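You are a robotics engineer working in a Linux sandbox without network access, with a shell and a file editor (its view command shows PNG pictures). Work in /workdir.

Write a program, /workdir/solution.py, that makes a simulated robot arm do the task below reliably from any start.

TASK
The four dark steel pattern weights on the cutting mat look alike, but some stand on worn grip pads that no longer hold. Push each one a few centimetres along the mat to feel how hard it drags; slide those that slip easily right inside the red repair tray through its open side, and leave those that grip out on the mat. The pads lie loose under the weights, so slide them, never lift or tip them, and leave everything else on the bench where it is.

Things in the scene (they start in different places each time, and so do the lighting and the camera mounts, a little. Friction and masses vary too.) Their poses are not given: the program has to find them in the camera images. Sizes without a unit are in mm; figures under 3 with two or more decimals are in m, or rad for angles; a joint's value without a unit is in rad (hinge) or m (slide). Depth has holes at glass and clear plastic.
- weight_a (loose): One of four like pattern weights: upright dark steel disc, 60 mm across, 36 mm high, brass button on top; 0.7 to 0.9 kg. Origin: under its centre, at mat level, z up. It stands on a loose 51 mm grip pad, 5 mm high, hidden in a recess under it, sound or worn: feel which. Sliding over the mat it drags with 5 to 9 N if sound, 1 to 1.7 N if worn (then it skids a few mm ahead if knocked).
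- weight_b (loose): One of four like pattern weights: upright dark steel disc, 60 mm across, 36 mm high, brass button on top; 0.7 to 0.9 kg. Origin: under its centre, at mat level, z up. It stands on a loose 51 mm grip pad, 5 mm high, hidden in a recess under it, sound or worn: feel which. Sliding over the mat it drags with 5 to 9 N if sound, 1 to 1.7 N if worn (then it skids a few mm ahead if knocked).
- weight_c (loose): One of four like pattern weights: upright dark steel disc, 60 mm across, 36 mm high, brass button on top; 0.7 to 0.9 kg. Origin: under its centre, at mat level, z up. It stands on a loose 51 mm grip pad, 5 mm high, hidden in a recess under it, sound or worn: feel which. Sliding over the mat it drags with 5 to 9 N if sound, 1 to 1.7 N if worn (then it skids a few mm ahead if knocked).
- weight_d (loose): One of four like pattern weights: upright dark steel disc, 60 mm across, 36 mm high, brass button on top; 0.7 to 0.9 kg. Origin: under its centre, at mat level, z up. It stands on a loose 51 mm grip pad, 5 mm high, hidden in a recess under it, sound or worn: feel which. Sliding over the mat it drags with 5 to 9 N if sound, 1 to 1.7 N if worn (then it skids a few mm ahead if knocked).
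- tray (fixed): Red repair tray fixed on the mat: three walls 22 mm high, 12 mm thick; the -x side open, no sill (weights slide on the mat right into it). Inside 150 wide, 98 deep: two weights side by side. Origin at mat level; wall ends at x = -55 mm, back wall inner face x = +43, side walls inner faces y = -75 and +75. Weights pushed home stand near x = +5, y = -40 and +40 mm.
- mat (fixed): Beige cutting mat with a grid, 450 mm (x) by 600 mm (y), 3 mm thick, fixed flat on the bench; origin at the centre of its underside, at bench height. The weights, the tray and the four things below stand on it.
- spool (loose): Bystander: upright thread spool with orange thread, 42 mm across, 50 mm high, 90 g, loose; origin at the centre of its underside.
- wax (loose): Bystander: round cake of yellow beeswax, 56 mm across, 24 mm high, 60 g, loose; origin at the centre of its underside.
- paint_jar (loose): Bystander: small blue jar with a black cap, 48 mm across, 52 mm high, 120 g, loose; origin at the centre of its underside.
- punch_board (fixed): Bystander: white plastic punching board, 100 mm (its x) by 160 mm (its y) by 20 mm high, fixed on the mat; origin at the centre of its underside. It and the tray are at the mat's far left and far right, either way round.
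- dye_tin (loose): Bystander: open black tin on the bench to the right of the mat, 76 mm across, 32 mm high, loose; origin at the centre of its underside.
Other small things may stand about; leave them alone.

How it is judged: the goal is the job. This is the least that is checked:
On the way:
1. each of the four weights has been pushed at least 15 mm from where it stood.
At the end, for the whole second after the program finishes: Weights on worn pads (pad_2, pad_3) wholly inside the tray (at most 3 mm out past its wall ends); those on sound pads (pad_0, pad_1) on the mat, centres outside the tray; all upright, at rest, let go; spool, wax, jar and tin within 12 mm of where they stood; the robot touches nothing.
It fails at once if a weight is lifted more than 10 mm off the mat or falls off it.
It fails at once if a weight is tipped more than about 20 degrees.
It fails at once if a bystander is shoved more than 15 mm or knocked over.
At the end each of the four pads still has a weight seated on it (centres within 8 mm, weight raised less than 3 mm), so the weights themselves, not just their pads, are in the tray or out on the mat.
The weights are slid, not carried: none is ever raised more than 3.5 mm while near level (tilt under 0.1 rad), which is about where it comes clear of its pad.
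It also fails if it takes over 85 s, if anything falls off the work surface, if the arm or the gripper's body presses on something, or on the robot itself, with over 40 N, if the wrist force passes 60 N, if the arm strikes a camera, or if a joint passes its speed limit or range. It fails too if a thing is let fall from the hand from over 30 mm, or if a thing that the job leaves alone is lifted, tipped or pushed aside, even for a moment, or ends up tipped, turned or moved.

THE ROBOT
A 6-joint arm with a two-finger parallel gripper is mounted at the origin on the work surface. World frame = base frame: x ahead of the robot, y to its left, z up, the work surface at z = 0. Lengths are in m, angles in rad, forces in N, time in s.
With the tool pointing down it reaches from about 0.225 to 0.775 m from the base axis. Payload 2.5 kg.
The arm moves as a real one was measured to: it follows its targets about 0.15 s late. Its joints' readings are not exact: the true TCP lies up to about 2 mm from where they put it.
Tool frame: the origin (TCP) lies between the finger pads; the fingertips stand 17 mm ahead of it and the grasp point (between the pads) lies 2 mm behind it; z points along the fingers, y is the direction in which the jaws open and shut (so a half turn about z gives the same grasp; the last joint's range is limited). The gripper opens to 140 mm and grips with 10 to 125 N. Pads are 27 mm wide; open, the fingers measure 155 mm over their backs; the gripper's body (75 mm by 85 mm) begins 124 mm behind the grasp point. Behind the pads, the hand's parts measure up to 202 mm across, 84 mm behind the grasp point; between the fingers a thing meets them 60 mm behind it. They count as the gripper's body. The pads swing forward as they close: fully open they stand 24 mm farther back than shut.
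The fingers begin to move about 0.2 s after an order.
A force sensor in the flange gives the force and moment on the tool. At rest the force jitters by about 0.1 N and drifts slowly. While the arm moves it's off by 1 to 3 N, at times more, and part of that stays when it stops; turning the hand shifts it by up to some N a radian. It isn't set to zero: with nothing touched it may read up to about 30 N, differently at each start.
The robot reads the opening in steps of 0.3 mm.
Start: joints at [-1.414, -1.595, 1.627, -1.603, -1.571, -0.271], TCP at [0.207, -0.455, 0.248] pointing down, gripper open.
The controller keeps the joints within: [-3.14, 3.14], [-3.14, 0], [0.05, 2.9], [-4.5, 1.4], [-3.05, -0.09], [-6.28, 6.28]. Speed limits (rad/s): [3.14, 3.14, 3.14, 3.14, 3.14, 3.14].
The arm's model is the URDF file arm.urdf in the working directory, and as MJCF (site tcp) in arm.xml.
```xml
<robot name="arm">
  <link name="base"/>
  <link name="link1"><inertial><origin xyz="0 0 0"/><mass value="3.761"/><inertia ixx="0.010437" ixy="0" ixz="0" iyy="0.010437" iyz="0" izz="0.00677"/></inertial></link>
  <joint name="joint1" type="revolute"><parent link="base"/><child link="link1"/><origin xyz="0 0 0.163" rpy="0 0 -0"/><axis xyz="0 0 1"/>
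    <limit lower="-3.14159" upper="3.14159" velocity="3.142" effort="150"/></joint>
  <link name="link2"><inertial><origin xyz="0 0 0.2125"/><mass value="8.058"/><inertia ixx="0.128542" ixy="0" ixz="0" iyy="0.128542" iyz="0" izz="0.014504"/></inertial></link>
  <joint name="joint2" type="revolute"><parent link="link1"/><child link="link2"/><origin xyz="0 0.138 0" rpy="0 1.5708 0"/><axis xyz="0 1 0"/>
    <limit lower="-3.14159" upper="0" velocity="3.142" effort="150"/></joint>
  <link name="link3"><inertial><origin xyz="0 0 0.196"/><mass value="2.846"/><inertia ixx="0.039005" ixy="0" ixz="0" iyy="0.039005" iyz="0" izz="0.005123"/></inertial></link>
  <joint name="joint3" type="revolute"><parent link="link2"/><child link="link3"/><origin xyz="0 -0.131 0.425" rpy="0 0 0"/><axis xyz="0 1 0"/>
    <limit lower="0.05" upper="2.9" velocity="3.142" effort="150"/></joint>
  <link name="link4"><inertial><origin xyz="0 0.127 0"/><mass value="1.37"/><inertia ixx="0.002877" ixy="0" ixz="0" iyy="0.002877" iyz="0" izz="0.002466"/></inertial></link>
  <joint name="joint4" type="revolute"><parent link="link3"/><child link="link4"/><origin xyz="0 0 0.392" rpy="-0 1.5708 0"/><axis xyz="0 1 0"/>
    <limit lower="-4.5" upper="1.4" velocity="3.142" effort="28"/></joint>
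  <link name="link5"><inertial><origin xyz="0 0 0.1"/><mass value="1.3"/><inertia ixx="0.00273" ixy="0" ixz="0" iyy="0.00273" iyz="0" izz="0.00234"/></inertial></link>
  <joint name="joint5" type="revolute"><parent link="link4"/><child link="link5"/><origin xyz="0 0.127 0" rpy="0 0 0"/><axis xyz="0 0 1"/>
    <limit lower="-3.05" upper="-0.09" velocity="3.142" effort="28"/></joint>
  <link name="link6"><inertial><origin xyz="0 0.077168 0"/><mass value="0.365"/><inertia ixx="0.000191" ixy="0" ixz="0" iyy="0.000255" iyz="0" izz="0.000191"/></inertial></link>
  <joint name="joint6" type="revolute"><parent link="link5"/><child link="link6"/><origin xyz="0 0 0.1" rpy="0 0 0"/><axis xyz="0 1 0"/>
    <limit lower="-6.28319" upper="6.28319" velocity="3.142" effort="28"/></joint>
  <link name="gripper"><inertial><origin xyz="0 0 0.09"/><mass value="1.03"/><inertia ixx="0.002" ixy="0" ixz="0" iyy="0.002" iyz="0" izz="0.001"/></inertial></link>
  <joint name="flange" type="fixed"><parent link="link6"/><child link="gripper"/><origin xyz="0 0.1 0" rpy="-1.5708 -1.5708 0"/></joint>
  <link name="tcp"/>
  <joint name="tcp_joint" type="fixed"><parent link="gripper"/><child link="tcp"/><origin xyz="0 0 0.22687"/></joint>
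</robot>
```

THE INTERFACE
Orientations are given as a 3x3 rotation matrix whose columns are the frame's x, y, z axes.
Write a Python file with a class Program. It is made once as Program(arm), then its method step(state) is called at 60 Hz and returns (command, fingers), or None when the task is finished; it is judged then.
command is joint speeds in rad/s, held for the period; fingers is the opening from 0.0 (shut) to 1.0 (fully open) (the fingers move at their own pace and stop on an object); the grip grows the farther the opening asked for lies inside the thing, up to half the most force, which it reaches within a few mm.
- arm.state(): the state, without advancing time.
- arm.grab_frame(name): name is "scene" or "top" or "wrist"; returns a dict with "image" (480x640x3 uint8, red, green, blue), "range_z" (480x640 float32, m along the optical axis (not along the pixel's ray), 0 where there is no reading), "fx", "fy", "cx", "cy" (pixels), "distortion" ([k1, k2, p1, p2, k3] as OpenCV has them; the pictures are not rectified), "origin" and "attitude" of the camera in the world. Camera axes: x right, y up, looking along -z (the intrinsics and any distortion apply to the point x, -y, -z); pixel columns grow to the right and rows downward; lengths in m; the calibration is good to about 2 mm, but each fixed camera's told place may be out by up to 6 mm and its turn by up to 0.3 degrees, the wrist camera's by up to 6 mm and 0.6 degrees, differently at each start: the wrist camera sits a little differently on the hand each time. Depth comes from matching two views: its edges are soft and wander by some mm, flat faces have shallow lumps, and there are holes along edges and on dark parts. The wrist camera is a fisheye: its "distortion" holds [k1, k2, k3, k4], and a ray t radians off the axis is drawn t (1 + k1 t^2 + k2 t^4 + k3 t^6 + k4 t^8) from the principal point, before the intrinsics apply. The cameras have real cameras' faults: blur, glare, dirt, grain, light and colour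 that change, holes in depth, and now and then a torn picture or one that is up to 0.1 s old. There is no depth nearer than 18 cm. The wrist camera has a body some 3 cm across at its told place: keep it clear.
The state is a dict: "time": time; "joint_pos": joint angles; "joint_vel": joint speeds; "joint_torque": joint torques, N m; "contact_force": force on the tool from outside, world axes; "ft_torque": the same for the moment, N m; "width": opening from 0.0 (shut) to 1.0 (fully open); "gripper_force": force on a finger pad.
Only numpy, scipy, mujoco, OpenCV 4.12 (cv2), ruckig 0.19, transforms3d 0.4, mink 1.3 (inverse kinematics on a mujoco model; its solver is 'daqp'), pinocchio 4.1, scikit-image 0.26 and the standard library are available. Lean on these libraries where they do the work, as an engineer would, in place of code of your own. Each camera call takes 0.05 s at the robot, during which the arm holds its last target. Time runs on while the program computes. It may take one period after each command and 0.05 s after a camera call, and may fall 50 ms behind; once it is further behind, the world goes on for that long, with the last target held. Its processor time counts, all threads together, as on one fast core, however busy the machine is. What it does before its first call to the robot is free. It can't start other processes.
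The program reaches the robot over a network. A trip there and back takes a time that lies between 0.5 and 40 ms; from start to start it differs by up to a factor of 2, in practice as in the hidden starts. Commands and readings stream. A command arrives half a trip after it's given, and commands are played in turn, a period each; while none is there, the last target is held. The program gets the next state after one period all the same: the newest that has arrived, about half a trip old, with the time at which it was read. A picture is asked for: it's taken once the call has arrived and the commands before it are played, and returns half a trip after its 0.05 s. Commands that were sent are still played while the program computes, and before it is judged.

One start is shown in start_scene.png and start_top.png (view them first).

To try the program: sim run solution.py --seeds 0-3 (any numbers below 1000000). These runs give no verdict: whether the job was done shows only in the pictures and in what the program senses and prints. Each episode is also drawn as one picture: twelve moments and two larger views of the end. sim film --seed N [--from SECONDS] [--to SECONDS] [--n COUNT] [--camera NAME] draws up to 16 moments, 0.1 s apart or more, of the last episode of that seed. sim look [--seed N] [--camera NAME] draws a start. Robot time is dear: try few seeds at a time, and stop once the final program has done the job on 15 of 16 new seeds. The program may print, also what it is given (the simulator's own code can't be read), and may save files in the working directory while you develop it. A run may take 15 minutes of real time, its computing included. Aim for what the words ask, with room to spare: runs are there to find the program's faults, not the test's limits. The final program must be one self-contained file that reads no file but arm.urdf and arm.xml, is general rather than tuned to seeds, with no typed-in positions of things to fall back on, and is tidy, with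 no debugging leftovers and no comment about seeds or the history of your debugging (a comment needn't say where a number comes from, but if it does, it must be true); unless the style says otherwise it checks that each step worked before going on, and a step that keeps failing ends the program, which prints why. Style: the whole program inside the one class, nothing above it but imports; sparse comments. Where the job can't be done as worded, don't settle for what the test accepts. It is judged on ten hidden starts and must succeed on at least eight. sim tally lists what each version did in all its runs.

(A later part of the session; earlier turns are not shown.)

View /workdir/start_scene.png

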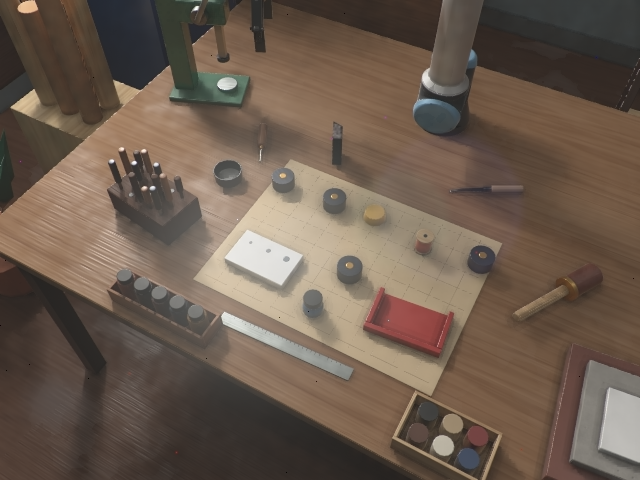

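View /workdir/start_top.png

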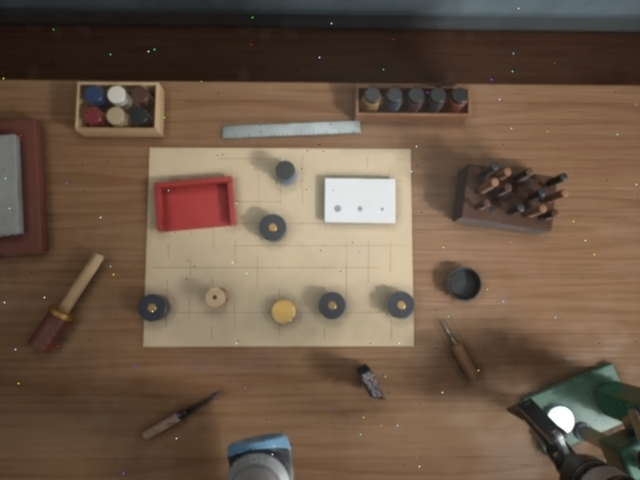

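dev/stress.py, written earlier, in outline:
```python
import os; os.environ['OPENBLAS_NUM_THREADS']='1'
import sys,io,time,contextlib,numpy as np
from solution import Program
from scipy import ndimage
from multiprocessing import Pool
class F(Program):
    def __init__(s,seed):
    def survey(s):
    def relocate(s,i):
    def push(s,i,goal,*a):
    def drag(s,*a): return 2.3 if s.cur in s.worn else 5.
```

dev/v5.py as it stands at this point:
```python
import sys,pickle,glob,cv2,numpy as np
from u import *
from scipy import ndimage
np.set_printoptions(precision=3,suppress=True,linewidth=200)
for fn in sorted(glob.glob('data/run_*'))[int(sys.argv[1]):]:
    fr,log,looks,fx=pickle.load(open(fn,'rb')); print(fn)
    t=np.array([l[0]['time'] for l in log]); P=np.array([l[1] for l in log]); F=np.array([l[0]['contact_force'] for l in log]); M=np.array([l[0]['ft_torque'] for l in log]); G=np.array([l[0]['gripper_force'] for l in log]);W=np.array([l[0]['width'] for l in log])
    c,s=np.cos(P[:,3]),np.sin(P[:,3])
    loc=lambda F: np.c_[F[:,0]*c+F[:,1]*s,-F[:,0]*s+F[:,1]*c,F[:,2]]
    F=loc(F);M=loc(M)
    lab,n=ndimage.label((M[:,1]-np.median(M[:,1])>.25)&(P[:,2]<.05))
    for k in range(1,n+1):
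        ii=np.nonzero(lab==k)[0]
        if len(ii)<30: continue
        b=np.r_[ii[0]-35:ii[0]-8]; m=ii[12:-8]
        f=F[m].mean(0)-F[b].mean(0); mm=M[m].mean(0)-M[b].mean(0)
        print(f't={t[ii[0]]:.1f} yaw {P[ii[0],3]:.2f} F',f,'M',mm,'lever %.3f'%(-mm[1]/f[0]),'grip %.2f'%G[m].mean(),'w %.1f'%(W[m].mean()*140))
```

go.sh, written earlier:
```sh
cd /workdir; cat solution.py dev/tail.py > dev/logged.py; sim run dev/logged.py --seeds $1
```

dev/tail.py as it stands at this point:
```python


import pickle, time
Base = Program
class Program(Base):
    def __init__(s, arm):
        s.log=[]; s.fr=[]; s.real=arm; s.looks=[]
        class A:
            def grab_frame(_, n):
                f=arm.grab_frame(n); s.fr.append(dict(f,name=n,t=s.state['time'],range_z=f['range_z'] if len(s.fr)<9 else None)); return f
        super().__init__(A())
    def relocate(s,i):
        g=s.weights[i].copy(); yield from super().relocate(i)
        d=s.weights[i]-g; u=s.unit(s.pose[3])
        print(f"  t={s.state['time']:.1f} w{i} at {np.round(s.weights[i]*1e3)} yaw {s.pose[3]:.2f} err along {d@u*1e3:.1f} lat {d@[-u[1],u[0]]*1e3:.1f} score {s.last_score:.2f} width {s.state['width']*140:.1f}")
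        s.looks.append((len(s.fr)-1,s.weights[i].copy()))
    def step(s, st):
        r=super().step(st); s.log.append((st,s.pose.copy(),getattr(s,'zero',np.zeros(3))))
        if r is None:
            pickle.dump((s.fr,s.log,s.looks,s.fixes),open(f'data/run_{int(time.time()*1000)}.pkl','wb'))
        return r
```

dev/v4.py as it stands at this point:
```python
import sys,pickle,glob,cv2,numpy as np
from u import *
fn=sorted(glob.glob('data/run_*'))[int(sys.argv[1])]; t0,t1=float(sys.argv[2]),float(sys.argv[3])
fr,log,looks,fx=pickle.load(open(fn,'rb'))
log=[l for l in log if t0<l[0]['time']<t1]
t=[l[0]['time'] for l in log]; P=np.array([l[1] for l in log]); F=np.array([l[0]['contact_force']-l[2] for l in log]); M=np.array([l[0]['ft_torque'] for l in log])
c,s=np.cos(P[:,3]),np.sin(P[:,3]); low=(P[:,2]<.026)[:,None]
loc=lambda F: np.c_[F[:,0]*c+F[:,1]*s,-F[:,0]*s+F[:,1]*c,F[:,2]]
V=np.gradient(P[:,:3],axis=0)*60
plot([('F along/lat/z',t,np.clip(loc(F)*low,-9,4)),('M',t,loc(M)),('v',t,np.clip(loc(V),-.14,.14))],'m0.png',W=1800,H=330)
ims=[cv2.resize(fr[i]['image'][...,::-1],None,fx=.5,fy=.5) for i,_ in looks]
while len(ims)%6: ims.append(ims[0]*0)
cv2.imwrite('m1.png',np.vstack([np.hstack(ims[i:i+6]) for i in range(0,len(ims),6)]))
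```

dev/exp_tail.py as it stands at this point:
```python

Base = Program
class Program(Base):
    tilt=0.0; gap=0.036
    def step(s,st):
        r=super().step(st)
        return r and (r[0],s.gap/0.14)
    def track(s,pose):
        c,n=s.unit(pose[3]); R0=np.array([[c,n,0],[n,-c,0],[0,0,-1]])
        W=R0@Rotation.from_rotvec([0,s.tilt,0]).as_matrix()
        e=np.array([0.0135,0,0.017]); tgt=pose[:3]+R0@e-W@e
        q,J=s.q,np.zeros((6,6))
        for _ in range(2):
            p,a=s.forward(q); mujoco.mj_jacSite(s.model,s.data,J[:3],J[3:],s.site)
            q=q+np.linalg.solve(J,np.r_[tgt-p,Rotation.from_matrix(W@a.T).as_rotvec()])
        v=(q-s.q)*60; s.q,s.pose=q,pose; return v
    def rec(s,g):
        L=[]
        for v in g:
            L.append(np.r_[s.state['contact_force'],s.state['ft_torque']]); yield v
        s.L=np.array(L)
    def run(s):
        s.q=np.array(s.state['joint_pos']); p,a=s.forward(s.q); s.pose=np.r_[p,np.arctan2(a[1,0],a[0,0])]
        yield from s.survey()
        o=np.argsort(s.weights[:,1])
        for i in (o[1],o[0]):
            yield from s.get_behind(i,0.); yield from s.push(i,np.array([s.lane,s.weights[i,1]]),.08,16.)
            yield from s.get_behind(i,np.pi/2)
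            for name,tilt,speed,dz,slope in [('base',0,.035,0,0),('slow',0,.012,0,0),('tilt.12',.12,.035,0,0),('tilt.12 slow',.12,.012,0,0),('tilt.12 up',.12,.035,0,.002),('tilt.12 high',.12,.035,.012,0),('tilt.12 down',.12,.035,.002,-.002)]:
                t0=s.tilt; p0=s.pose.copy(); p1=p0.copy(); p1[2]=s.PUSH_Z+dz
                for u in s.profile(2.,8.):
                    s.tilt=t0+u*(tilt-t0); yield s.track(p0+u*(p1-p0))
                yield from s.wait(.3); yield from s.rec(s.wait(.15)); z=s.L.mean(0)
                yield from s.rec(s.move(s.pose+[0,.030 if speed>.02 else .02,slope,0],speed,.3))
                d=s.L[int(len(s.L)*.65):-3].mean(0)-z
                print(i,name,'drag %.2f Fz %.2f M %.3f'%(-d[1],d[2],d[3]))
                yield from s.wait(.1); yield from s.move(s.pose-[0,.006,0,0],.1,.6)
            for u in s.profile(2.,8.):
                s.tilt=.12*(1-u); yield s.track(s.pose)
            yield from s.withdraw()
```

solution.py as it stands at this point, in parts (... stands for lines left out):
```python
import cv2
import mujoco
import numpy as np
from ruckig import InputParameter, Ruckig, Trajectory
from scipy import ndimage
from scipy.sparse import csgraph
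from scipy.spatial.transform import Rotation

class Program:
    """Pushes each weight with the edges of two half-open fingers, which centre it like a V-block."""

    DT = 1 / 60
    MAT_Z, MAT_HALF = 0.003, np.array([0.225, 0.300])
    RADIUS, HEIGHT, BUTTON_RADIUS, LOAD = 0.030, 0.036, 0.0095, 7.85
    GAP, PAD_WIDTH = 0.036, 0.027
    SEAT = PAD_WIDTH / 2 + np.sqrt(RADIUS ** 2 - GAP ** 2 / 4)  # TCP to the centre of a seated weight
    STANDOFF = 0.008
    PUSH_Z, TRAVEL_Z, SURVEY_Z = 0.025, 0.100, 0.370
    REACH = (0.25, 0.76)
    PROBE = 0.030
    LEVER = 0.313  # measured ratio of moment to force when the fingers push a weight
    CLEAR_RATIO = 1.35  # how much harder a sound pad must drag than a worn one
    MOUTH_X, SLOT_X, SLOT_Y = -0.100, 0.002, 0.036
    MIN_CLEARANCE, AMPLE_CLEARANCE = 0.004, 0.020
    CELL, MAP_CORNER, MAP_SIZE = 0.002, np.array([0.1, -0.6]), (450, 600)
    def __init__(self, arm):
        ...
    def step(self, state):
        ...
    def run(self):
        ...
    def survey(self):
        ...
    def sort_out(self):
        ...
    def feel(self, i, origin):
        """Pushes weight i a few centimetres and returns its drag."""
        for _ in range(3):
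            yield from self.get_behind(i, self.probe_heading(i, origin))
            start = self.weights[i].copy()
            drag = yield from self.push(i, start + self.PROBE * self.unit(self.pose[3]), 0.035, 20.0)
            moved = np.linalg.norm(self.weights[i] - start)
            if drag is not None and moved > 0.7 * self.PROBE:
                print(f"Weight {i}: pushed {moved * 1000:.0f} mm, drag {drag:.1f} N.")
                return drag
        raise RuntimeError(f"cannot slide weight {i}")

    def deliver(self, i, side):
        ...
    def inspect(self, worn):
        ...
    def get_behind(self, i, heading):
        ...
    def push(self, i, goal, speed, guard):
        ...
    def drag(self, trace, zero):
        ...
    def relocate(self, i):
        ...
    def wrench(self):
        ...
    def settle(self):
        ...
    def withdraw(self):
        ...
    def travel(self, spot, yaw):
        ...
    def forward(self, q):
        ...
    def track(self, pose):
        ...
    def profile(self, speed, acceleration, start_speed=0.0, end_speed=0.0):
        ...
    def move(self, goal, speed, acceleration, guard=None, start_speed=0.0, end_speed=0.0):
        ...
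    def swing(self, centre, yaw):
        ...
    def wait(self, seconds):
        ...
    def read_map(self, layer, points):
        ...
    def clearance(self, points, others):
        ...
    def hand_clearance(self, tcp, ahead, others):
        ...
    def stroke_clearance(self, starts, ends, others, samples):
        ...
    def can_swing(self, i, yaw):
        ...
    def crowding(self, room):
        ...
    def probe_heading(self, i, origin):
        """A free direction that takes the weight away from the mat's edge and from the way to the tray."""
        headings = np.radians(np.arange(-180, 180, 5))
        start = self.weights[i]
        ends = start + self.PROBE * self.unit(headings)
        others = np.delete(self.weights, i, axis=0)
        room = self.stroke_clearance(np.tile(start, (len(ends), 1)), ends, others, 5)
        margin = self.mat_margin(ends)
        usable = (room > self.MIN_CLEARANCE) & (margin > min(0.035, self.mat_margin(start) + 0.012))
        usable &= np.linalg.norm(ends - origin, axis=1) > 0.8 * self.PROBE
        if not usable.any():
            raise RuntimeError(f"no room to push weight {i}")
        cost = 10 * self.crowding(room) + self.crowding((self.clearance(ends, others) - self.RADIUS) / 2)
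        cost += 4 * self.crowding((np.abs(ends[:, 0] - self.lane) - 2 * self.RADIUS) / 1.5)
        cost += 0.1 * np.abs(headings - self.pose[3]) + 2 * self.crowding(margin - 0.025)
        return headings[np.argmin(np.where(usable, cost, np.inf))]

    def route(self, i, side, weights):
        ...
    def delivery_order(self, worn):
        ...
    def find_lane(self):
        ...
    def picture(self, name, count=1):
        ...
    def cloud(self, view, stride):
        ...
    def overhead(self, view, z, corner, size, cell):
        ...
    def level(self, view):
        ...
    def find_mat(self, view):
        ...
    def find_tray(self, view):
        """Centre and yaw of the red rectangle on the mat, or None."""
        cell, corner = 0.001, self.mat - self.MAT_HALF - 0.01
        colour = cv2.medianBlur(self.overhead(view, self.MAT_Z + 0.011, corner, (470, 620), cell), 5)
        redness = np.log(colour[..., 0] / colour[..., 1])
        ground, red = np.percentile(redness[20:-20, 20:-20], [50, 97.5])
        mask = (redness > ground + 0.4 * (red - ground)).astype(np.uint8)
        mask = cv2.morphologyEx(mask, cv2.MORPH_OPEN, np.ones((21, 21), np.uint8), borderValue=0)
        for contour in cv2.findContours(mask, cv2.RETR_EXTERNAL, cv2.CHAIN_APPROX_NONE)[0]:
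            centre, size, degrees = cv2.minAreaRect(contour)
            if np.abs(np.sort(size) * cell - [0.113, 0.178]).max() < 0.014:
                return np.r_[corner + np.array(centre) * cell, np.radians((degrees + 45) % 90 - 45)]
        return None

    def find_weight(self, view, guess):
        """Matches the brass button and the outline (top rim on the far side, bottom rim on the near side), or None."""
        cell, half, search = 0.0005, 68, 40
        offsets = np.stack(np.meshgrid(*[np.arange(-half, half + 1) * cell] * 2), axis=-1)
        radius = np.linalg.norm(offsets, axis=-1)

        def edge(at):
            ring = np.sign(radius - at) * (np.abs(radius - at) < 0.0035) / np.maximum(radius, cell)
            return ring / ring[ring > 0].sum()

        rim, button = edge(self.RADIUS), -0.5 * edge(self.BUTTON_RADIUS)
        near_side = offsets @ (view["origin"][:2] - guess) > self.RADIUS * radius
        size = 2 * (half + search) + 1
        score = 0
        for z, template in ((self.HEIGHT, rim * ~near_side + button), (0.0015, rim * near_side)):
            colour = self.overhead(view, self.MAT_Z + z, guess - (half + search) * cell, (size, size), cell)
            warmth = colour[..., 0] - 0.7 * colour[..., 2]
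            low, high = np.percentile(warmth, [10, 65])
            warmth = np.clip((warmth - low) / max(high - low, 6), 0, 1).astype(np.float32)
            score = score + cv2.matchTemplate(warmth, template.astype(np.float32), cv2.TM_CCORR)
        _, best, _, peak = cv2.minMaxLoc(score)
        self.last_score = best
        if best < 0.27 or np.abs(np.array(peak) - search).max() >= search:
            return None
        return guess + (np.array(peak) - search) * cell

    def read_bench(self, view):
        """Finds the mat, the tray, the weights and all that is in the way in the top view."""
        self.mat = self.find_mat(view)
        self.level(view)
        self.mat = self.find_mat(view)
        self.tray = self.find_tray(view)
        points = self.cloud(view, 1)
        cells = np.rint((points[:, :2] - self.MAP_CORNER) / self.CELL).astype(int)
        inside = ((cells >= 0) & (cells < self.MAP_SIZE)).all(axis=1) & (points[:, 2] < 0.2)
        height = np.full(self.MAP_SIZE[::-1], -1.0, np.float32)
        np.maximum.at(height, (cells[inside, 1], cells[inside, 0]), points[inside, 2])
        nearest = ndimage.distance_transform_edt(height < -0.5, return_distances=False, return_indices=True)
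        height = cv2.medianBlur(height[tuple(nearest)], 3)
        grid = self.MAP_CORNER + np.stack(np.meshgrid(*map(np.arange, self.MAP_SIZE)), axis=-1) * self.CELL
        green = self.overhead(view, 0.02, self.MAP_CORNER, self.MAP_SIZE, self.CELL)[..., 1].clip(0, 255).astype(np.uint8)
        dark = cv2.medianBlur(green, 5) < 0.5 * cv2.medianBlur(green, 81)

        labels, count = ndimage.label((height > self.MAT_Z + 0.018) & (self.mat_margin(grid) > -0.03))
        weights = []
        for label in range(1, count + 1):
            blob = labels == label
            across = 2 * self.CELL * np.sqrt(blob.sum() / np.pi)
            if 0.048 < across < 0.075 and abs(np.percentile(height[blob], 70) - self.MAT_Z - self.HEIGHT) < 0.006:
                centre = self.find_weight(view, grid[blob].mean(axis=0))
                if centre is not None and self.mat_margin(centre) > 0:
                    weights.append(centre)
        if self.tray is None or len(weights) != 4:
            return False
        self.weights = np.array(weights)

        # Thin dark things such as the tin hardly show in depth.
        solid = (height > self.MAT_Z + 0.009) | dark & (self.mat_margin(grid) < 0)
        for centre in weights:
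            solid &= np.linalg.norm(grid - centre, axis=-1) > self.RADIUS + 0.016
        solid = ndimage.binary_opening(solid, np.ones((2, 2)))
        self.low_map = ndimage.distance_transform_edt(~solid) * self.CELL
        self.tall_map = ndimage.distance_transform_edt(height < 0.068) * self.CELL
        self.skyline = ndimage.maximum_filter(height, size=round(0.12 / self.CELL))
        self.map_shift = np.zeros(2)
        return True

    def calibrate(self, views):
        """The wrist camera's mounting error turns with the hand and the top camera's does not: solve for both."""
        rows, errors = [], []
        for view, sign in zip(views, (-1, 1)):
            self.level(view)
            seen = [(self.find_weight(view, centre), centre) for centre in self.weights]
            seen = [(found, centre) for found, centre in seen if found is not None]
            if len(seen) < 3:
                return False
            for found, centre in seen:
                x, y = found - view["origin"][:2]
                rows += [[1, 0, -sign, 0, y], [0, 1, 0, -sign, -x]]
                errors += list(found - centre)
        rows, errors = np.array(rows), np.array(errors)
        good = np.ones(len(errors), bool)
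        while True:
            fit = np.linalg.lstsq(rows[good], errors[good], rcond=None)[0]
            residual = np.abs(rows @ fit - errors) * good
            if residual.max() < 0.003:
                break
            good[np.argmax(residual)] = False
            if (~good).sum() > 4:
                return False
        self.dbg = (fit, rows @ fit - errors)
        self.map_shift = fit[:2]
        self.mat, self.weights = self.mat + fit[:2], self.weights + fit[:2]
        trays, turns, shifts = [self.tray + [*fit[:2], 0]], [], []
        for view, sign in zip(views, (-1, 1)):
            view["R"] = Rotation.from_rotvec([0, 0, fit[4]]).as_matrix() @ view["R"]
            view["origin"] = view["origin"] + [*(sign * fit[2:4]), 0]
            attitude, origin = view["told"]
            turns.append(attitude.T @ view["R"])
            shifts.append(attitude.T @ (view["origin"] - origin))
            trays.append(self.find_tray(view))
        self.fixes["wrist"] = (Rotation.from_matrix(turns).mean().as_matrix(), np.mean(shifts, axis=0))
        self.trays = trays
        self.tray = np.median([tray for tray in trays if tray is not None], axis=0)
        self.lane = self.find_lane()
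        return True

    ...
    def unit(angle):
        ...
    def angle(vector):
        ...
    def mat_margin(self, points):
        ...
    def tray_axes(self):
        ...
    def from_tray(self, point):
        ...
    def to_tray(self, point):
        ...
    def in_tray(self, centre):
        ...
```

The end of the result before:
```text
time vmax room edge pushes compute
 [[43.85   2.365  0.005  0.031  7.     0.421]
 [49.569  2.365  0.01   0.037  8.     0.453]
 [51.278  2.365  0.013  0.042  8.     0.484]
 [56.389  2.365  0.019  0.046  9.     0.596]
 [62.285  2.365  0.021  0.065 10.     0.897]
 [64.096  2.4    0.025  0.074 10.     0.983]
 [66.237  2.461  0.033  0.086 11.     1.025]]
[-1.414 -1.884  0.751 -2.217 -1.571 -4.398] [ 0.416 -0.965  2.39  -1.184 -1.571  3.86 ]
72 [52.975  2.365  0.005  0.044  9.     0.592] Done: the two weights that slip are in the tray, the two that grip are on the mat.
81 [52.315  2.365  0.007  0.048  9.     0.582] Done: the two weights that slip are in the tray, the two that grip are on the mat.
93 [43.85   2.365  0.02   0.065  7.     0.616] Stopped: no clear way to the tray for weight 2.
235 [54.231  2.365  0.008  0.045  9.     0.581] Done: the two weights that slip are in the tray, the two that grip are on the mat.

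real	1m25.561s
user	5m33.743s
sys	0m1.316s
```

```bash
cd /workdir; cat > dev/s2.py <<'E'
import sys; sys.path.insert(0,'dev')
from stress import *
np.set_printoptions(precision=3,suppress=True)
for seed in (93,72,81):
    p=F(seed); q=np.array([-1.414,-1.595,1.627,-1.603,-1.571,-0.271]); print(p.tray,p.worn,p.w0.tolist())
    o=p.push
    def push(i,g,*a):
        print(i,p.weights[i],g,p.stroke_clearance(p.weights[i][None],g[None],np.delete(p.weights,i,0),100)); return (yield from o(i,g,*a))
    p.push=push
    while (r:=p.step(dict(joint_pos=q,contact_force=np.zeros(3),ft_torque=np.zeros(3)))): q=q+r[0]/60
E
python dev/s2.py | grep -v Weight
```

```text
[ 0.676 -0.198 -0.2  ] [2 0] [[0.4667135354214792, 0.12702352665125077], [0.46733255731220374, -0.25784109277388406], [0.6394379303130684, 0.021978467475554604], [0.45250537846341726, -0.02216222230477993]]
1 [ 0.467 -0.258] [ 0.448 -0.235] [0.02]
3 [ 0.452 -0.021] [0.433 0.002] [0.022]
2 [0.64  0.022] [0.664 0.039] [0.024]
0 [0.466 0.127] [0.445 0.148] [0.036]
0 [0.444 0.149] [0.505 0.125] [0.025]
0 [0.505 0.124] [ 0.571 -0.214] [0.027]
0 [ 0.57  -0.214] [ 0.671 -0.234] [-0.001]
Stopped: no clear way to the tray for weight 2.
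[0.694 0.179 0.204] [1 3] [[0.43264661975620694, -0.14928822277023415], [0.435400578281344, 0.2826795248718091], [0.4483721605336542, 0.10759454212863485], [0.6376892893950171, -0.006676395874680182]]
0 [ 0.433 -0.149] [ 0.457 -0.131] [0.028]
3 [ 0.638 -0.007] [0.651 0.02 ] [0.032]
2 [0.448 0.106] [0.456 0.135] [0.029]
1 [0.436 0.283] [0.449 0.256] [0.06]
1 [0.448 0.256] [0.574 0.191] [0.036]
1 [0.573 0.192] [0.688 0.215] [-0.001]
3 [0.65  0.021] [0.605 0.025] [0.005]
3 [0.605 0.025] [0.588 0.121] [0.021]
3 [0.587 0.12 ] [0.703 0.144] [-0.001]
Done: the two weights that slip are in the tray, the two that grip are on the mat.
[ 0.684  0.18  -0.043] [3 0] [[0.4434071172990031, 0.10986865335632445], [0.46395371668270824, -0.12447678811371375], [0.4419692113908591, -0.27441858385177353], [0.6378997685253062, 0.009557178480099064]]
2 [ 0.442 -0.275] [ 0.461 -0.252] [0.047]
1 [ 0.464 -0.125] [ 0.461 -0.095] [0.036]
3 [0.638 0.01 ] [0.661 0.029] [0.032]
0 [0.444 0.11 ] [0.461 0.135] [0.023]
0 [0.46  0.135] [0.57  0.221] [0.029]
0 [0.57 0.22] [0.687 0.216] [0.001]
3 [0.661 0.029] [0.555 0.075] [0.007]
3 [0.552 0.074] [0.567 0.149] [0.027]
3 [0.568 0.148] [0.684 0.144] [0.001]
Done: the two weights that slip are in the tray, the two that grip are on the mat.
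```

```bash
cd /workdir; python - <<'E'
s=open('solution.py').read()
a='''        return headings[np.argmin(np.where(usable, cost, np.inf))]
'''
assert a in s
s=s.replace(a,'''        choices, weights = [], self.weights.copy()
        while usable.any() and len(choices) < 3:
            k = np.argmin(np.where(usable, cost, np.inf))
            weights[i] = ends[k]
            choices.append((cost[k] + 0.2 * min(self.route(i, 1, weights)[0], 100), headings[k]))
            usable &= np.cos(headings - headings[k]) < 0.8
        return min(choices)[1]
''').replace('''"""A free direction that takes the weight away from the mat's edge and from the way to the tray."""''','''"""A free direction that keeps the weight on the mat, out of the lane, and with a way left to the tray."""''')
open('solution.py','w').write(s)
t=open('dev/tail.py').read()
t=t.replace("yield from super().relocate(i)","ok=yield from super().relocate(i)").replace("        print(f\"  t=","        if not ok or np.linalg.norm(d)>.004 or s.last_score<.42: print(ok,f\"  t=").replace("s.weights[i].copy()))\n","s.weights[i].copy())); return ok\n")
open('dev/tail.py','w').write(t)
E
python dev/stress.py 300; mv data/run_* data/old; sh dev/go.sh 2-5
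```

```text
time vmax room edge pushes compute
 [[47.77   2.365  0.009  0.031  8.     0.851]
 [50.247  2.365  0.011  0.038  8.     0.935]
 [51.779  2.365  0.013  0.043  8.     1.005]
 [56.964  2.365  0.019  0.047  9.     1.176]
 [62.212  2.365  0.021  0.065 10.     1.763]
 [64.331  2.409  0.025  0.074 10.     1.853]
 [67.277  2.457  0.04   0.083 11.     1.927]]
[-1.414 -1.901  0.751 -2.217 -1.571 -4.398] [ 0.416 -0.965  2.402 -1.184 -1.571  3.86 ]
seed 2: ran (58.3 s, 1.0 s of it while the program computed)
  peaks (forces smoothed over 0.04 s; joint_speed as a share of its limit): {'wrist_N': 12.17, 'joint_speed': 0.74}
  printed:
    Weight 0: pushed 29 mm, drag 2.4 N.
    Weight 1: pushed 27 mm, drag 6.7 N.
    Weight 2: pushed 28 mm, drag 2.7 N.
    Weight 3: pushed 28 mm, drag 5.5 N.
    Weight 0: at [  1. -37.] mm in the tray.
    Weight 2: at [ 1. 36.] mm in the tray.
    Done: the two weights that slip are in the tray, the two that grip are on the mat.
seed 3: ran (60.08 s, 1.68 s of it while the program computed)
  peaks (forces smoothed over 0.04 s; joint_speed as a share of its limit): {'wrist_N': 6.13, 'joint_speed': 0.75}
  printed:
    Weight 0: pushed 29 mm, drag 2.3 N.
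    Weight 1: pushed 29 mm, drag 2.3 N.
    Weight 2: pushed 28 mm, drag 5.8 N.
    Weight 3: pushed 28 mm, drag 5.5 N.
    Weight 1: at [ 2. 36.] mm in the tray.
    Weight 0: at [  1. -37.] mm in the tray.
    Done: the two weights that slip are in the tray, the two that grip are on the mat.
seed 4: ran (58.79 s, 0.91 s of it while the program computed)
  peaks (forces smoothed over 0.04 s; joint_speed as a share of its limit): {'wrist_N': 8.35, 'joint_speed': 0.74}
  printed:
    Weight 0: pushed 28 mm, drag 2.9 N.
    Weight 1: pushed 28 mm, drag 2.7 N.
    Weight 2: pushed 28 mm, drag 6.5 N.
    Weight 3: pushed 27 mm, drag 7.1 N.
    Weight 1: at [ 1. 37.] mm in the tray.
    Weight 0: at [  1. -36.] mm in the tray.
    Done: the two weights that slip are in the tray, the two that grip are on the mat.
seed 5: ran (57.24 s, 0.97 s of it while the program computed)
  peaks (forces smoothed over 0.04 s; joint_speed as a share of its limit): {'wrist_N': 6.23, 'joint_speed': 0.74}
  printed:
    Weight 0: pushed 28 mm, drag 6.3 N.
    Weight 1: pushed 29 mm, drag 6.1 N.
    Weight 2: pushed 29 mm, drag 2.5 N.
    Weight 3: pushed 29 mm, drag 2.4 N.
    Weight 3: at [ 3. 35.] mm in the tray.
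    Weight 2: at [  1. -37.] mm in the tray.
    Done: the two weights that slip are in the tray, the two that grip are on the mat.
seed 2 drawn, picture: /workdir/pics/film_15_2.png
seed 3 drawn, picture: /workdir/pics/film_15_3.png
seed 4 drawn, picture: /workdir/pics/film_15_4.png
seed 5 drawn, picture: /workdir/pics/film_15_5.png
4 run
```

```bash
cd /workdir; cat > dev/v8.py <<'E'
import sys,pickle,glob,numpy as np
from scipy import ndimage
np.set_printoptions(precision=1,suppress=True,linewidth=200)
for k,fn in enumerate(sorted(glob.glob('data/run_*'))):
    fr,log,looks,fx=pickle.load(open(fn,'rb'))
    t=np.array([l[0]['time'] for l in log]); P=np.array([l[1] for l in log]); F=np.array([np.r_[l[0]['contact_force'],l[0]['ft_torque']] for l in log]); Z=np.array([np.resize(l[2],6) for l in log])
    v=np.gradient(P,axis=0); m=(P[:,2]<.026)&(abs(v[:,3])<1e-6)&(np.linalg.norm(v[:,:2],axis=1)>1e-5)
    d=ndimage.uniform_filter1d(F-Z,3,axis=0)*m[:,None]; n=np.linalg.norm(d[:,:3],axis=1); j=n.argmax()
    sw=ndimage.binary_erosion((P[:,2]<.026)&(abs(v[:,3])>1e-6)); hp=F[:,3:5]-ndimage.median_filter(F[:,3:5],(31,1))
    print(k,'T %.1f'%t[-1],'peak at %.1f'%t[j],d[j,:3],'swing blip N %.2f'%(np.linalg.norm(hp[sw],axis=1).max()/.313))
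E
python dev/v8.py
```

View /workdir/pics/film_15_2.png

```text
0 T 56.9 peak at 15.3 [-9.3  6.2  6.1] swing blip N 0.17
1 T 55.8 peak at 31.9 [-3.9  0.6  4.8] swing blip N 0.20
2 T 58.7 peak at 52.0 [-2.5  3.   5.3] swing blip N 0.11
3 T 57.4 peak at 25.8 [-4.  -8.   1.8] swing blip N 0.14
```

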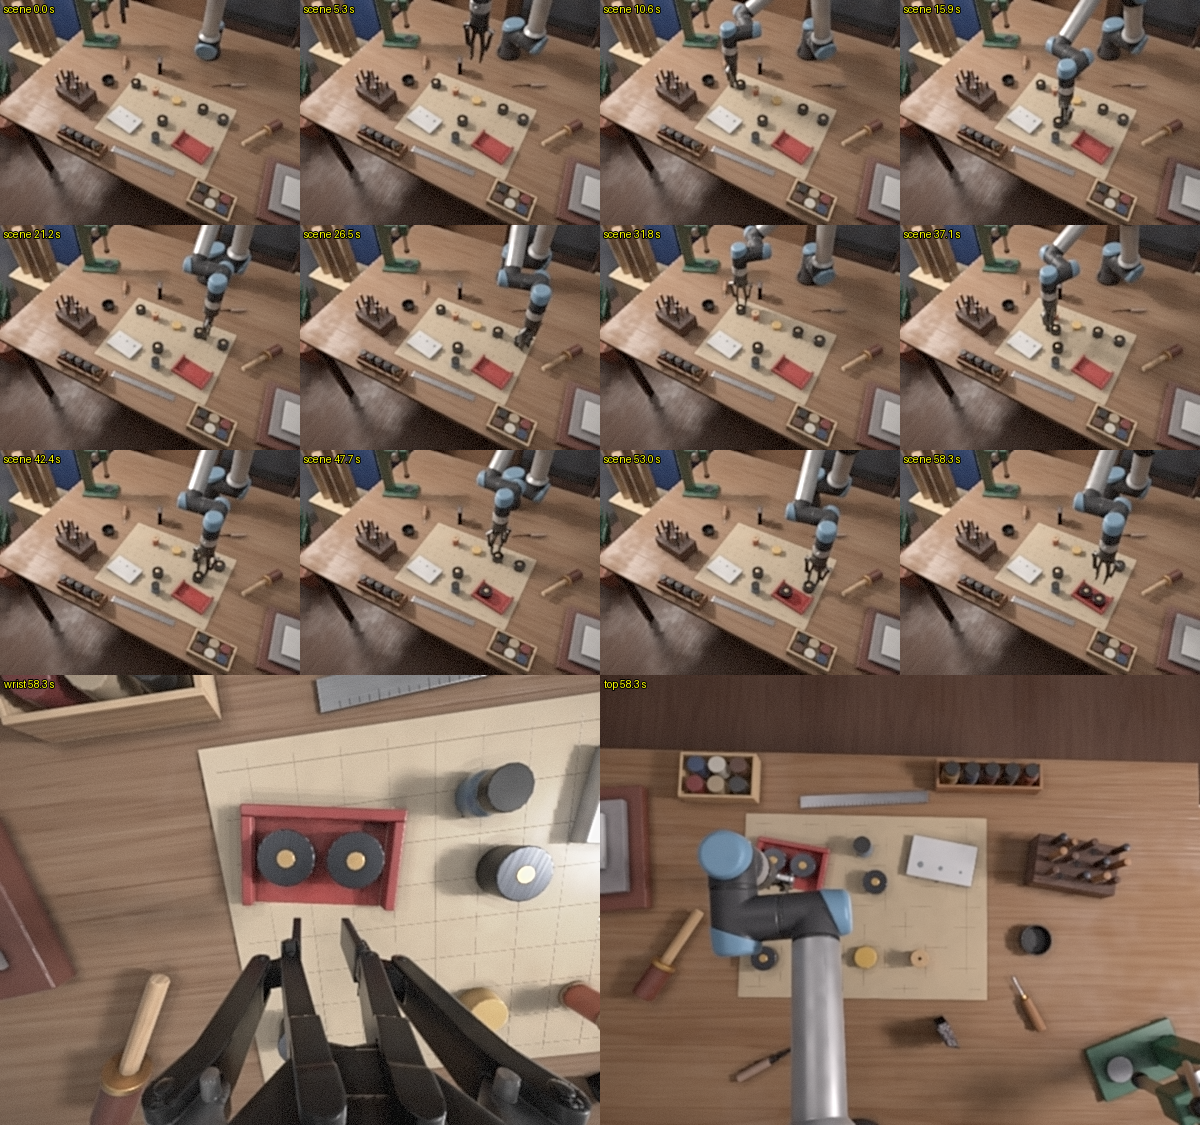

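```bash
cd /workdir; sed -i "s/l\[0\]\['contact_force'\]-l\[2\]/l[0]['contact_force']-l[2][:3]/; s/-9,4)/-13,8)/" dev/v4.py; python dev/v4.py 0 8 28; python dev/v5.py 0
```

View /workdir/m0.png

```text
data/run_1799219122329.pkl
t=9.1 yaw 1.75 F [-1.987  0.189 -1.287] M [-0.02   0.623  0.005] lever 0.313 grip 1.12 w 36.0
t=15.2 yaw -0.61 F [-10.223   0.068   5.831] M [-0.015  3.273 -0.017] lever 0.320 grip 4.76 w 36.0
t=20.6 yaw -1.57 F [-2.904 -0.225  0.305] M [ 0.019  0.858 -0.001] lever 0.295 grip 1.53 w 36.0
t=25.7 yaw -2.09 F [-4.713  0.395 -0.752] M [0.079 1.585 0.003] lever 0.336 grip 3.75 w 36.0
t=32.3 yaw 0.36 F [-2.958 -0.196  0.824] M [ 0.016  0.793 -0.006] lever 0.268 grip 1.25 w 36.0
t=36.0 yaw 1.49 F [-1.931  0.163 -0.845] M [ 0.015  0.648 -0.001] lever 0.335 grip 1.30 w 36.0
t=42.2 yaw -0.14 F [-2.724  0.154  1.813] M [ 0.007  0.89  -0.006] lever 0.327 grip 1.40 w 36.0
t=48.5 yaw 0.73 F [-3.606  0.028  3.58 ] M [ 0.04   1.178 -0.01 ] lever 0.327 grip 2.71 w 36.0
t=52.7 yaw -0.14 F [-3.506 -0.041  1.139] M [ 0.021  1.004 -0.007] lever 0.286 grip 1.66 w 36.0
data/run_1799219122429.pkl
t=8.0 yaw 2.18 F [-2.069 -0.304 -0.977] M [-0.053  0.669  0.008] lever 0.323 grip 1.05 w 36.0
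t=13.0 yaw 2.27 F [-2.116  0.    -0.699] M [ 0.002  0.728 -0.   ] lever 0.344 grip 1.22 w 36.0
t=18.1 yaw 2.62 F [-0.82  -0.358  0.03 ] M [0.002 0.289 0.005] lever 0.353 grip 0.51 w 36.0
t=23.2 yaw 2.62 F [-1.479  0.137 -0.539] M [-0.005  0.379  0.005] lever 0.256 grip 0.72 w 36.0
t=25.6 yaw 2.62 F [2.611 0.09  0.261] M [ 0.023 -0.71  -0.018] lever 0.272 grip 0.00 w 36.0
t=30.8 yaw -0.24 F [-3.135 -0.688  2.981] M [0.008 1.006 0.018] lever 0.321 grip 2.21 w 36.0
t=39.9 yaw -0.10 F [-0.567 -0.492  1.122] M [-0.048  0.243 -0.007] lever 0.429 grip 1.47 w 36.0
t=51.7 yaw -0.10 F [-2.993 -0.332  1.475] M [-0.006  0.887  0.012] lever 0.297 grip 1.45 w 36.0
data/run_1799219122971.pkl
t=8.9 yaw 0.87 F [-2.77  -0.075  1.316] M [0.006 0.825 0.004] lever 0.298 grip 1.33 w 36.0
t=14.4 yaw 2.18 F [-2.367  0.284 -0.158] M [-0.019  0.687  0.005] lever 0.290 grip 1.54 w 36.0
t=19.6 yaw 2.44 F [-4.793  0.192 -1.044] M [0.003 1.6   0.008] lever 0.334 grip 2.68 w 36.0
t=24.8 yaw 3.05 F [-4.954  0.244 -0.962] M [0.022 1.53  0.01 ] lever 0.309 grip 2.42 w 36.0
t=30.9 yaw 4.07 F [-2.31  -0.195 -1.708] M [ 0.008  0.674 -0.003] lever 0.292 grip 1.05 w 36.0
t=38.8 yaw -1.47 F [-3.141 -0.051  1.029] M [ 0.004  0.858 -0.002] lever 0.273 grip 1.34 w 36.0
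t=43.2 yaw 0.02 F [-3.071 -0.722  2.079] M [-0.012  0.903 -0.004] lever 0.294 grip 1.56 w 36.0
t=49.7 yaw -0.93 F [-3.253 -0.463  2.838] M [-0.036  0.927 -0.005] lever 0.285 grip 2.15 w 36.0
t=54.6 yaw 0.02 F [-2.713 -0.165  1.749] M [-0.006  0.835 -0.004] lever 0.308 grip 1.46 w 36.0
data/run_1799219123568.pkl
t=9.1 yaw 1.57 F [-3.295 -0.008  0.413] M [0.046 0.915 0.002] lever 0.278 grip 1.42 w 36.0
t=14.4 yaw 2.79 F [-2.64   0.327 -0.107] M [-0.018  0.813  0.002] lever 0.308 grip 1.80 w 36.0
t=19.5 yaw 2.79 F [-4.822 -0.246 -2.023] M [-0.049  1.526 -0.001] lever 0.316 grip 2.12 w 36.0
t=25.1 yaw 1.13 F [-8.285 -0.106  1.306] M [-0.004  2.581  0.004] lever 0.311 grip 3.38 w 36.0
t=30.7 yaw 0.35 F [-3.503 -0.025  2.963] M [ 0.026  1.035 -0.005] lever 0.295 grip 2.21 w 36.0
t=34.3 yaw 1.28 F [-3.132 -0.113  2.414] M [-0.015  1.015  0.   ] lever 0.324 grip 2.14 w 36.0
t=40.1 yaw -0.15 F [-3.072 -0.095  1.826] M [-0.012  0.977 -0.   ] lever 0.318 grip 1.64 w 36.0
t=46.9 yaw 1.23 F [-3.457 -0.426  1.45 ] M [-0.014  1.038  0.006] lever 0.300 grip 2.34 w 36.0
t=53.3 yaw -0.15 F [-3.844  0.414  2.55 ] M [ 0.015  1.157 -0.012] lever 0.301 grip 1.90 w 36.0
```

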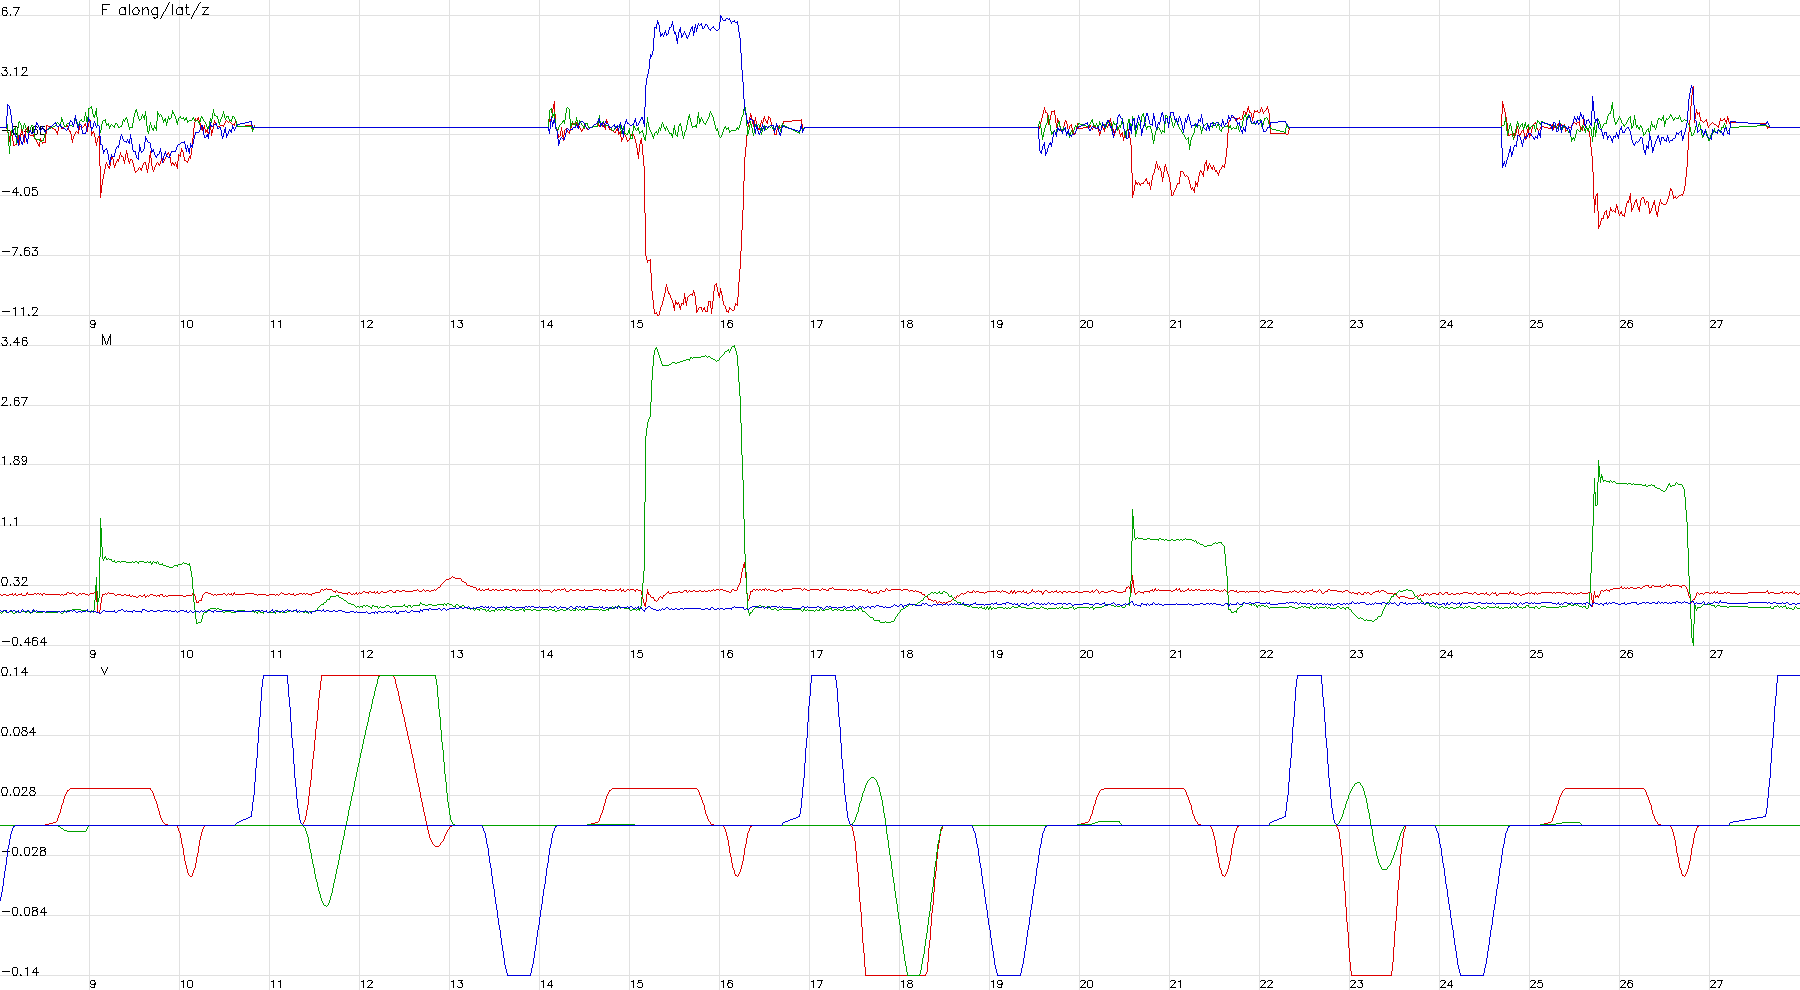

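```bash
cd /workdir; python - <<'E'
s=open('solution.py').read()
def rep(a,b):
    global s
    assert s.count(a)==1,a; s=s.replace(a,b)
rep('GAP, PAD_WIDTH = 0.036,','GAP, PAD_WIDTH = 0.032,')
rep('0.035, 20.0)','0.035, 25.0)')
rep('0.6, 1.6)','0.6, 2.0)')
rep('        self.last_score = best\n','')
rep('        self.dbg = (fit, rows @ fit - errors)\n','')
rep('        self.trays = trays\n','')
open('solution.py','w').write(s)
t=s.replace("        if best < 0.27","        self.sc.append(round(best,2))\n        if best < 0.27")
t=t.replace("            if 0.048 < across","            if .035<across<.09: self.bl.append((round(across*1e3),round(float(np.percentile(height[blob], 70) - self.MAT_Z)*1e3)))\n            if 0.048 < across")
t=t.replace("            if np.abs(np.sort(size)","            self.tr.append(np.sort(size).round().tolist())\n            if np.abs(np.sort(size)")
t+='''
    def run(s):
        s.sc=[];s.bl=[];s.tr=[]
        ok=s.read_bench(s.picture('top',3))
        print(ok,np.rint(s.mat*1e3),s.sc,sorted(s.bl,key=lambda b:b[1]),s.tr, 'room %.0f'%(1e3*(s.clearance(s.weights,[]).min()-.03)) if ok else '')
        yield np.zeros(6)
'''
open('dev/toponly.py','w').write(t)
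E
sim run dev/toponly.py --seeds 100-131 | grep -E "True|False|rror"
```

```text
    True [582.  -7.] [0.56, 0.56, 0.57, 0.56] [(45, 25), (59, 34), (59, 35), (62, 35), (62, 36), (45, 46), (51, 48)] [[112.0, 179.0]] room 67
    True [578.   3.] [0.66, 0.63, 0.6, 0.55] [(37, 21), (63, 35), (61, 36), (63, 36), (66, 37), (49, 47), (52, 52)] [[113.0, 178.0]] room 80
    True [584.  -1.] [0.55, 0.57, 0.58, 0.55] [(45, 24), (58, 35), (59, 35), (65, 36), (61, 37), (47, 47), (50, 50)] [[113.0, 181.0]] room 50
    True [578.   5.] [0.59, 0.54, 0.54, 0.54] [(43, 22), (61, 35), (61, 36), (60, 37), (59, 37), (49, 48), (51, 49)] [[115.0, 181.0]] room 59
    True [578.   1.] [0.58, 0.56, 0.58, 0.57] [(44, 24), (60, 36), (59, 36), (59, 36), (60, 36), (46, 46), (54, 51)] [[112.0, 181.0]] room 38
    True [586.   3.] [0.64, 0.65, 0.61, 0.55] [(44, 23), (60, 35), (62, 35), (59, 36), (61, 37), (47, 47), (54, 51)] [[112.0, 181.0]] room 54
    False [750.  -7.] [0.53] [(57, 34), (49, 49)] [[116.0, 176.0]] 
    True [578.  -1.] [0.55, 0.55, 0.52, 0.54] [(45, 25), (59, 35), (59, 36), (61, 36), (59, 37), (45, 48), (52, 48)] [[113.0, 178.0]] room 38
    True [582.   1.] [0.58, 0.55, 0.54, 0.57] [(46, 23), (63, 35), (61, 35), (60, 35), (60, 37), (44, 46), (51, 50)] [[114.0, 180.0]] room 64
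    True [578.  -3.] [0.63, 0.62, 0.55, 0.55] [(46, 24), (63, 35), (61, 36), (62, 37), (61, 37), (45, 48), (50, 49)] [[114.0, 179.0]] room 48
    True [572.   1.] [0.61, 0.63, 0.54, 0.54] [(40, 20), (48, 24), (63, 35), (60, 35), (62, 36), (64, 37), (49, 48), (53, 48)] [[112.0, 179.0]] room 67
    True [582.  -5.] [0.52, 0.54, 0.52, 0.59] [(46, 23), (60, 34), (62, 35), (66, 36), (62, 37), (49, 48), (52, 49)] [[111.0, 175.0]] room 18
    True [578.   3.] [0.5, 0.53, 0.52, 0.56] [(48, 23), (63, 36), (59, 36), (62, 36), (63, 37), (48, 48), (50, 49)] [[113.0, 189.0]] room 50
    True [584.  -1.] [0.6, 0.63, 0.61, 0.6] [(47, 23), (62, 35), (61, 35), (62, 36), (66, 36), (46, 47), (51, 48)] [[113.0, 177.0]] room 56
    False [746.  -3.] [0.55] [(61, 34), (53, 52)] [[114.0, 176.0]] 
    True [578.   5.] [0.54, 0.54, 0.55, 0.54] [(43, 23), (62, 34), (63, 35), (62, 36), (64, 36), (44, 49), (53, 52)] [[113.0, 177.0]] room 57
    True [580.   3.] [0.61, 0.66, 0.53, 0.56] [(37, 20), (45, 24), (65, 35), (64, 35), (63, 36), (62, 37), (44, 48), (51, 50)] [[117.0, 180.0]] room 64
    False [750.  -1.] [0.57] [(41, 21), (60, 35), (51, 52)] [[111.0, 178.0]] 
    False [580.   1.] [0.59, 0.71, 0.67, 0.63] [(48, 24), (62, 34), (60, 35), (59, 36), (63, 36), (43, 46), (48, 48)] [[114.0, 197.0]] 
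    True [580.   1.] [0.64, 0.7, 0.67, 0.66] [(47, 25), (59, 35), (59, 36), (60, 36), (60, 37), (49, 48), (53, 51)] [[113.0, 184.0]] room 47
    True [578.  -3.] [0.56, 0.56, 0.53, 0.53] [(44, 24), (61, 36), (61, 36), (64, 36), (62, 38), (43, 48), (53, 50)] [[112.0, 178.0]] room 62
    False [742.  -3.] [0.49] [(36, 21), (65, 37), (57, 51)] [[112.0, 173.0]] 
    False [748. 177.] [0.56, 0.18] [(56, 20), (45, 22), (54, 35), (63, 36), (51, 51)] [[49.0, 56.0], [109.0, 176.0]] 
    False [750.   1.] [0.57] [(63, 37), (55, 51)] [[116.0, 178.0]] 
    True [584.  -1.] [0.59, 0.56, 0.56, 0.5] [(57, 21), (87, 21), (44, 25), (59, 35), (65, 35), (61, 36), (60, 37), (43, 48), (53, 51)] [[115.0, 177.0]] room 57
    True [578.  -3.] [0.5, 0.46, 0.48, 0.46] [(44, 22), (61, 35), (61, 36), (61, 36), (62, 37), (50, 48), (51, 48)] [[113.0, 180.0]] room 65
    True [584.  -3.] [0.61, 0.63, 0.6, 0.48] [(41, 23), (62, 35), (60, 35), (58, 36), (63, 36), (52, 48), (44, 49)] [[114.0, 183.0]] room 49
    False [744.   1.] [] [(43, 47), (53, 51)] [[114.0, 178.0]] 
    True [580.  -3.] [0.54, 0.57, 0.57, 0.58] [(56, 20), (46, 23), (61, 36), (60, 36), (61, 36), (61, 36), (46, 47), (52, 50)] [[112.0, 177.0]] room 64
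    True [578.   3.] [0.58, 0.52, 0.52, 0.53] [(44, 24), (63, 35), (61, 35), (62, 36), (64, 37), (49, 49), (52, 50)] [[111.0, 175.0]] room 34
    True [584.   1.] [0.62, 0.61, 0.59, 0.57] [(46, 23), (65, 34), (62, 36), (62, 36), (63, 37), (46, 48), (53, 50)] [[112.0, 177.0]] room 56
    True [576.  -7.] [0.6, 0.58, 0.55, 0.57] [(51, 20), (43, 23), (61, 34), (61, 35), (58, 36), (63, 36), (45, 48), (51, 50)] [[112.0, 179.0]] room 52
```

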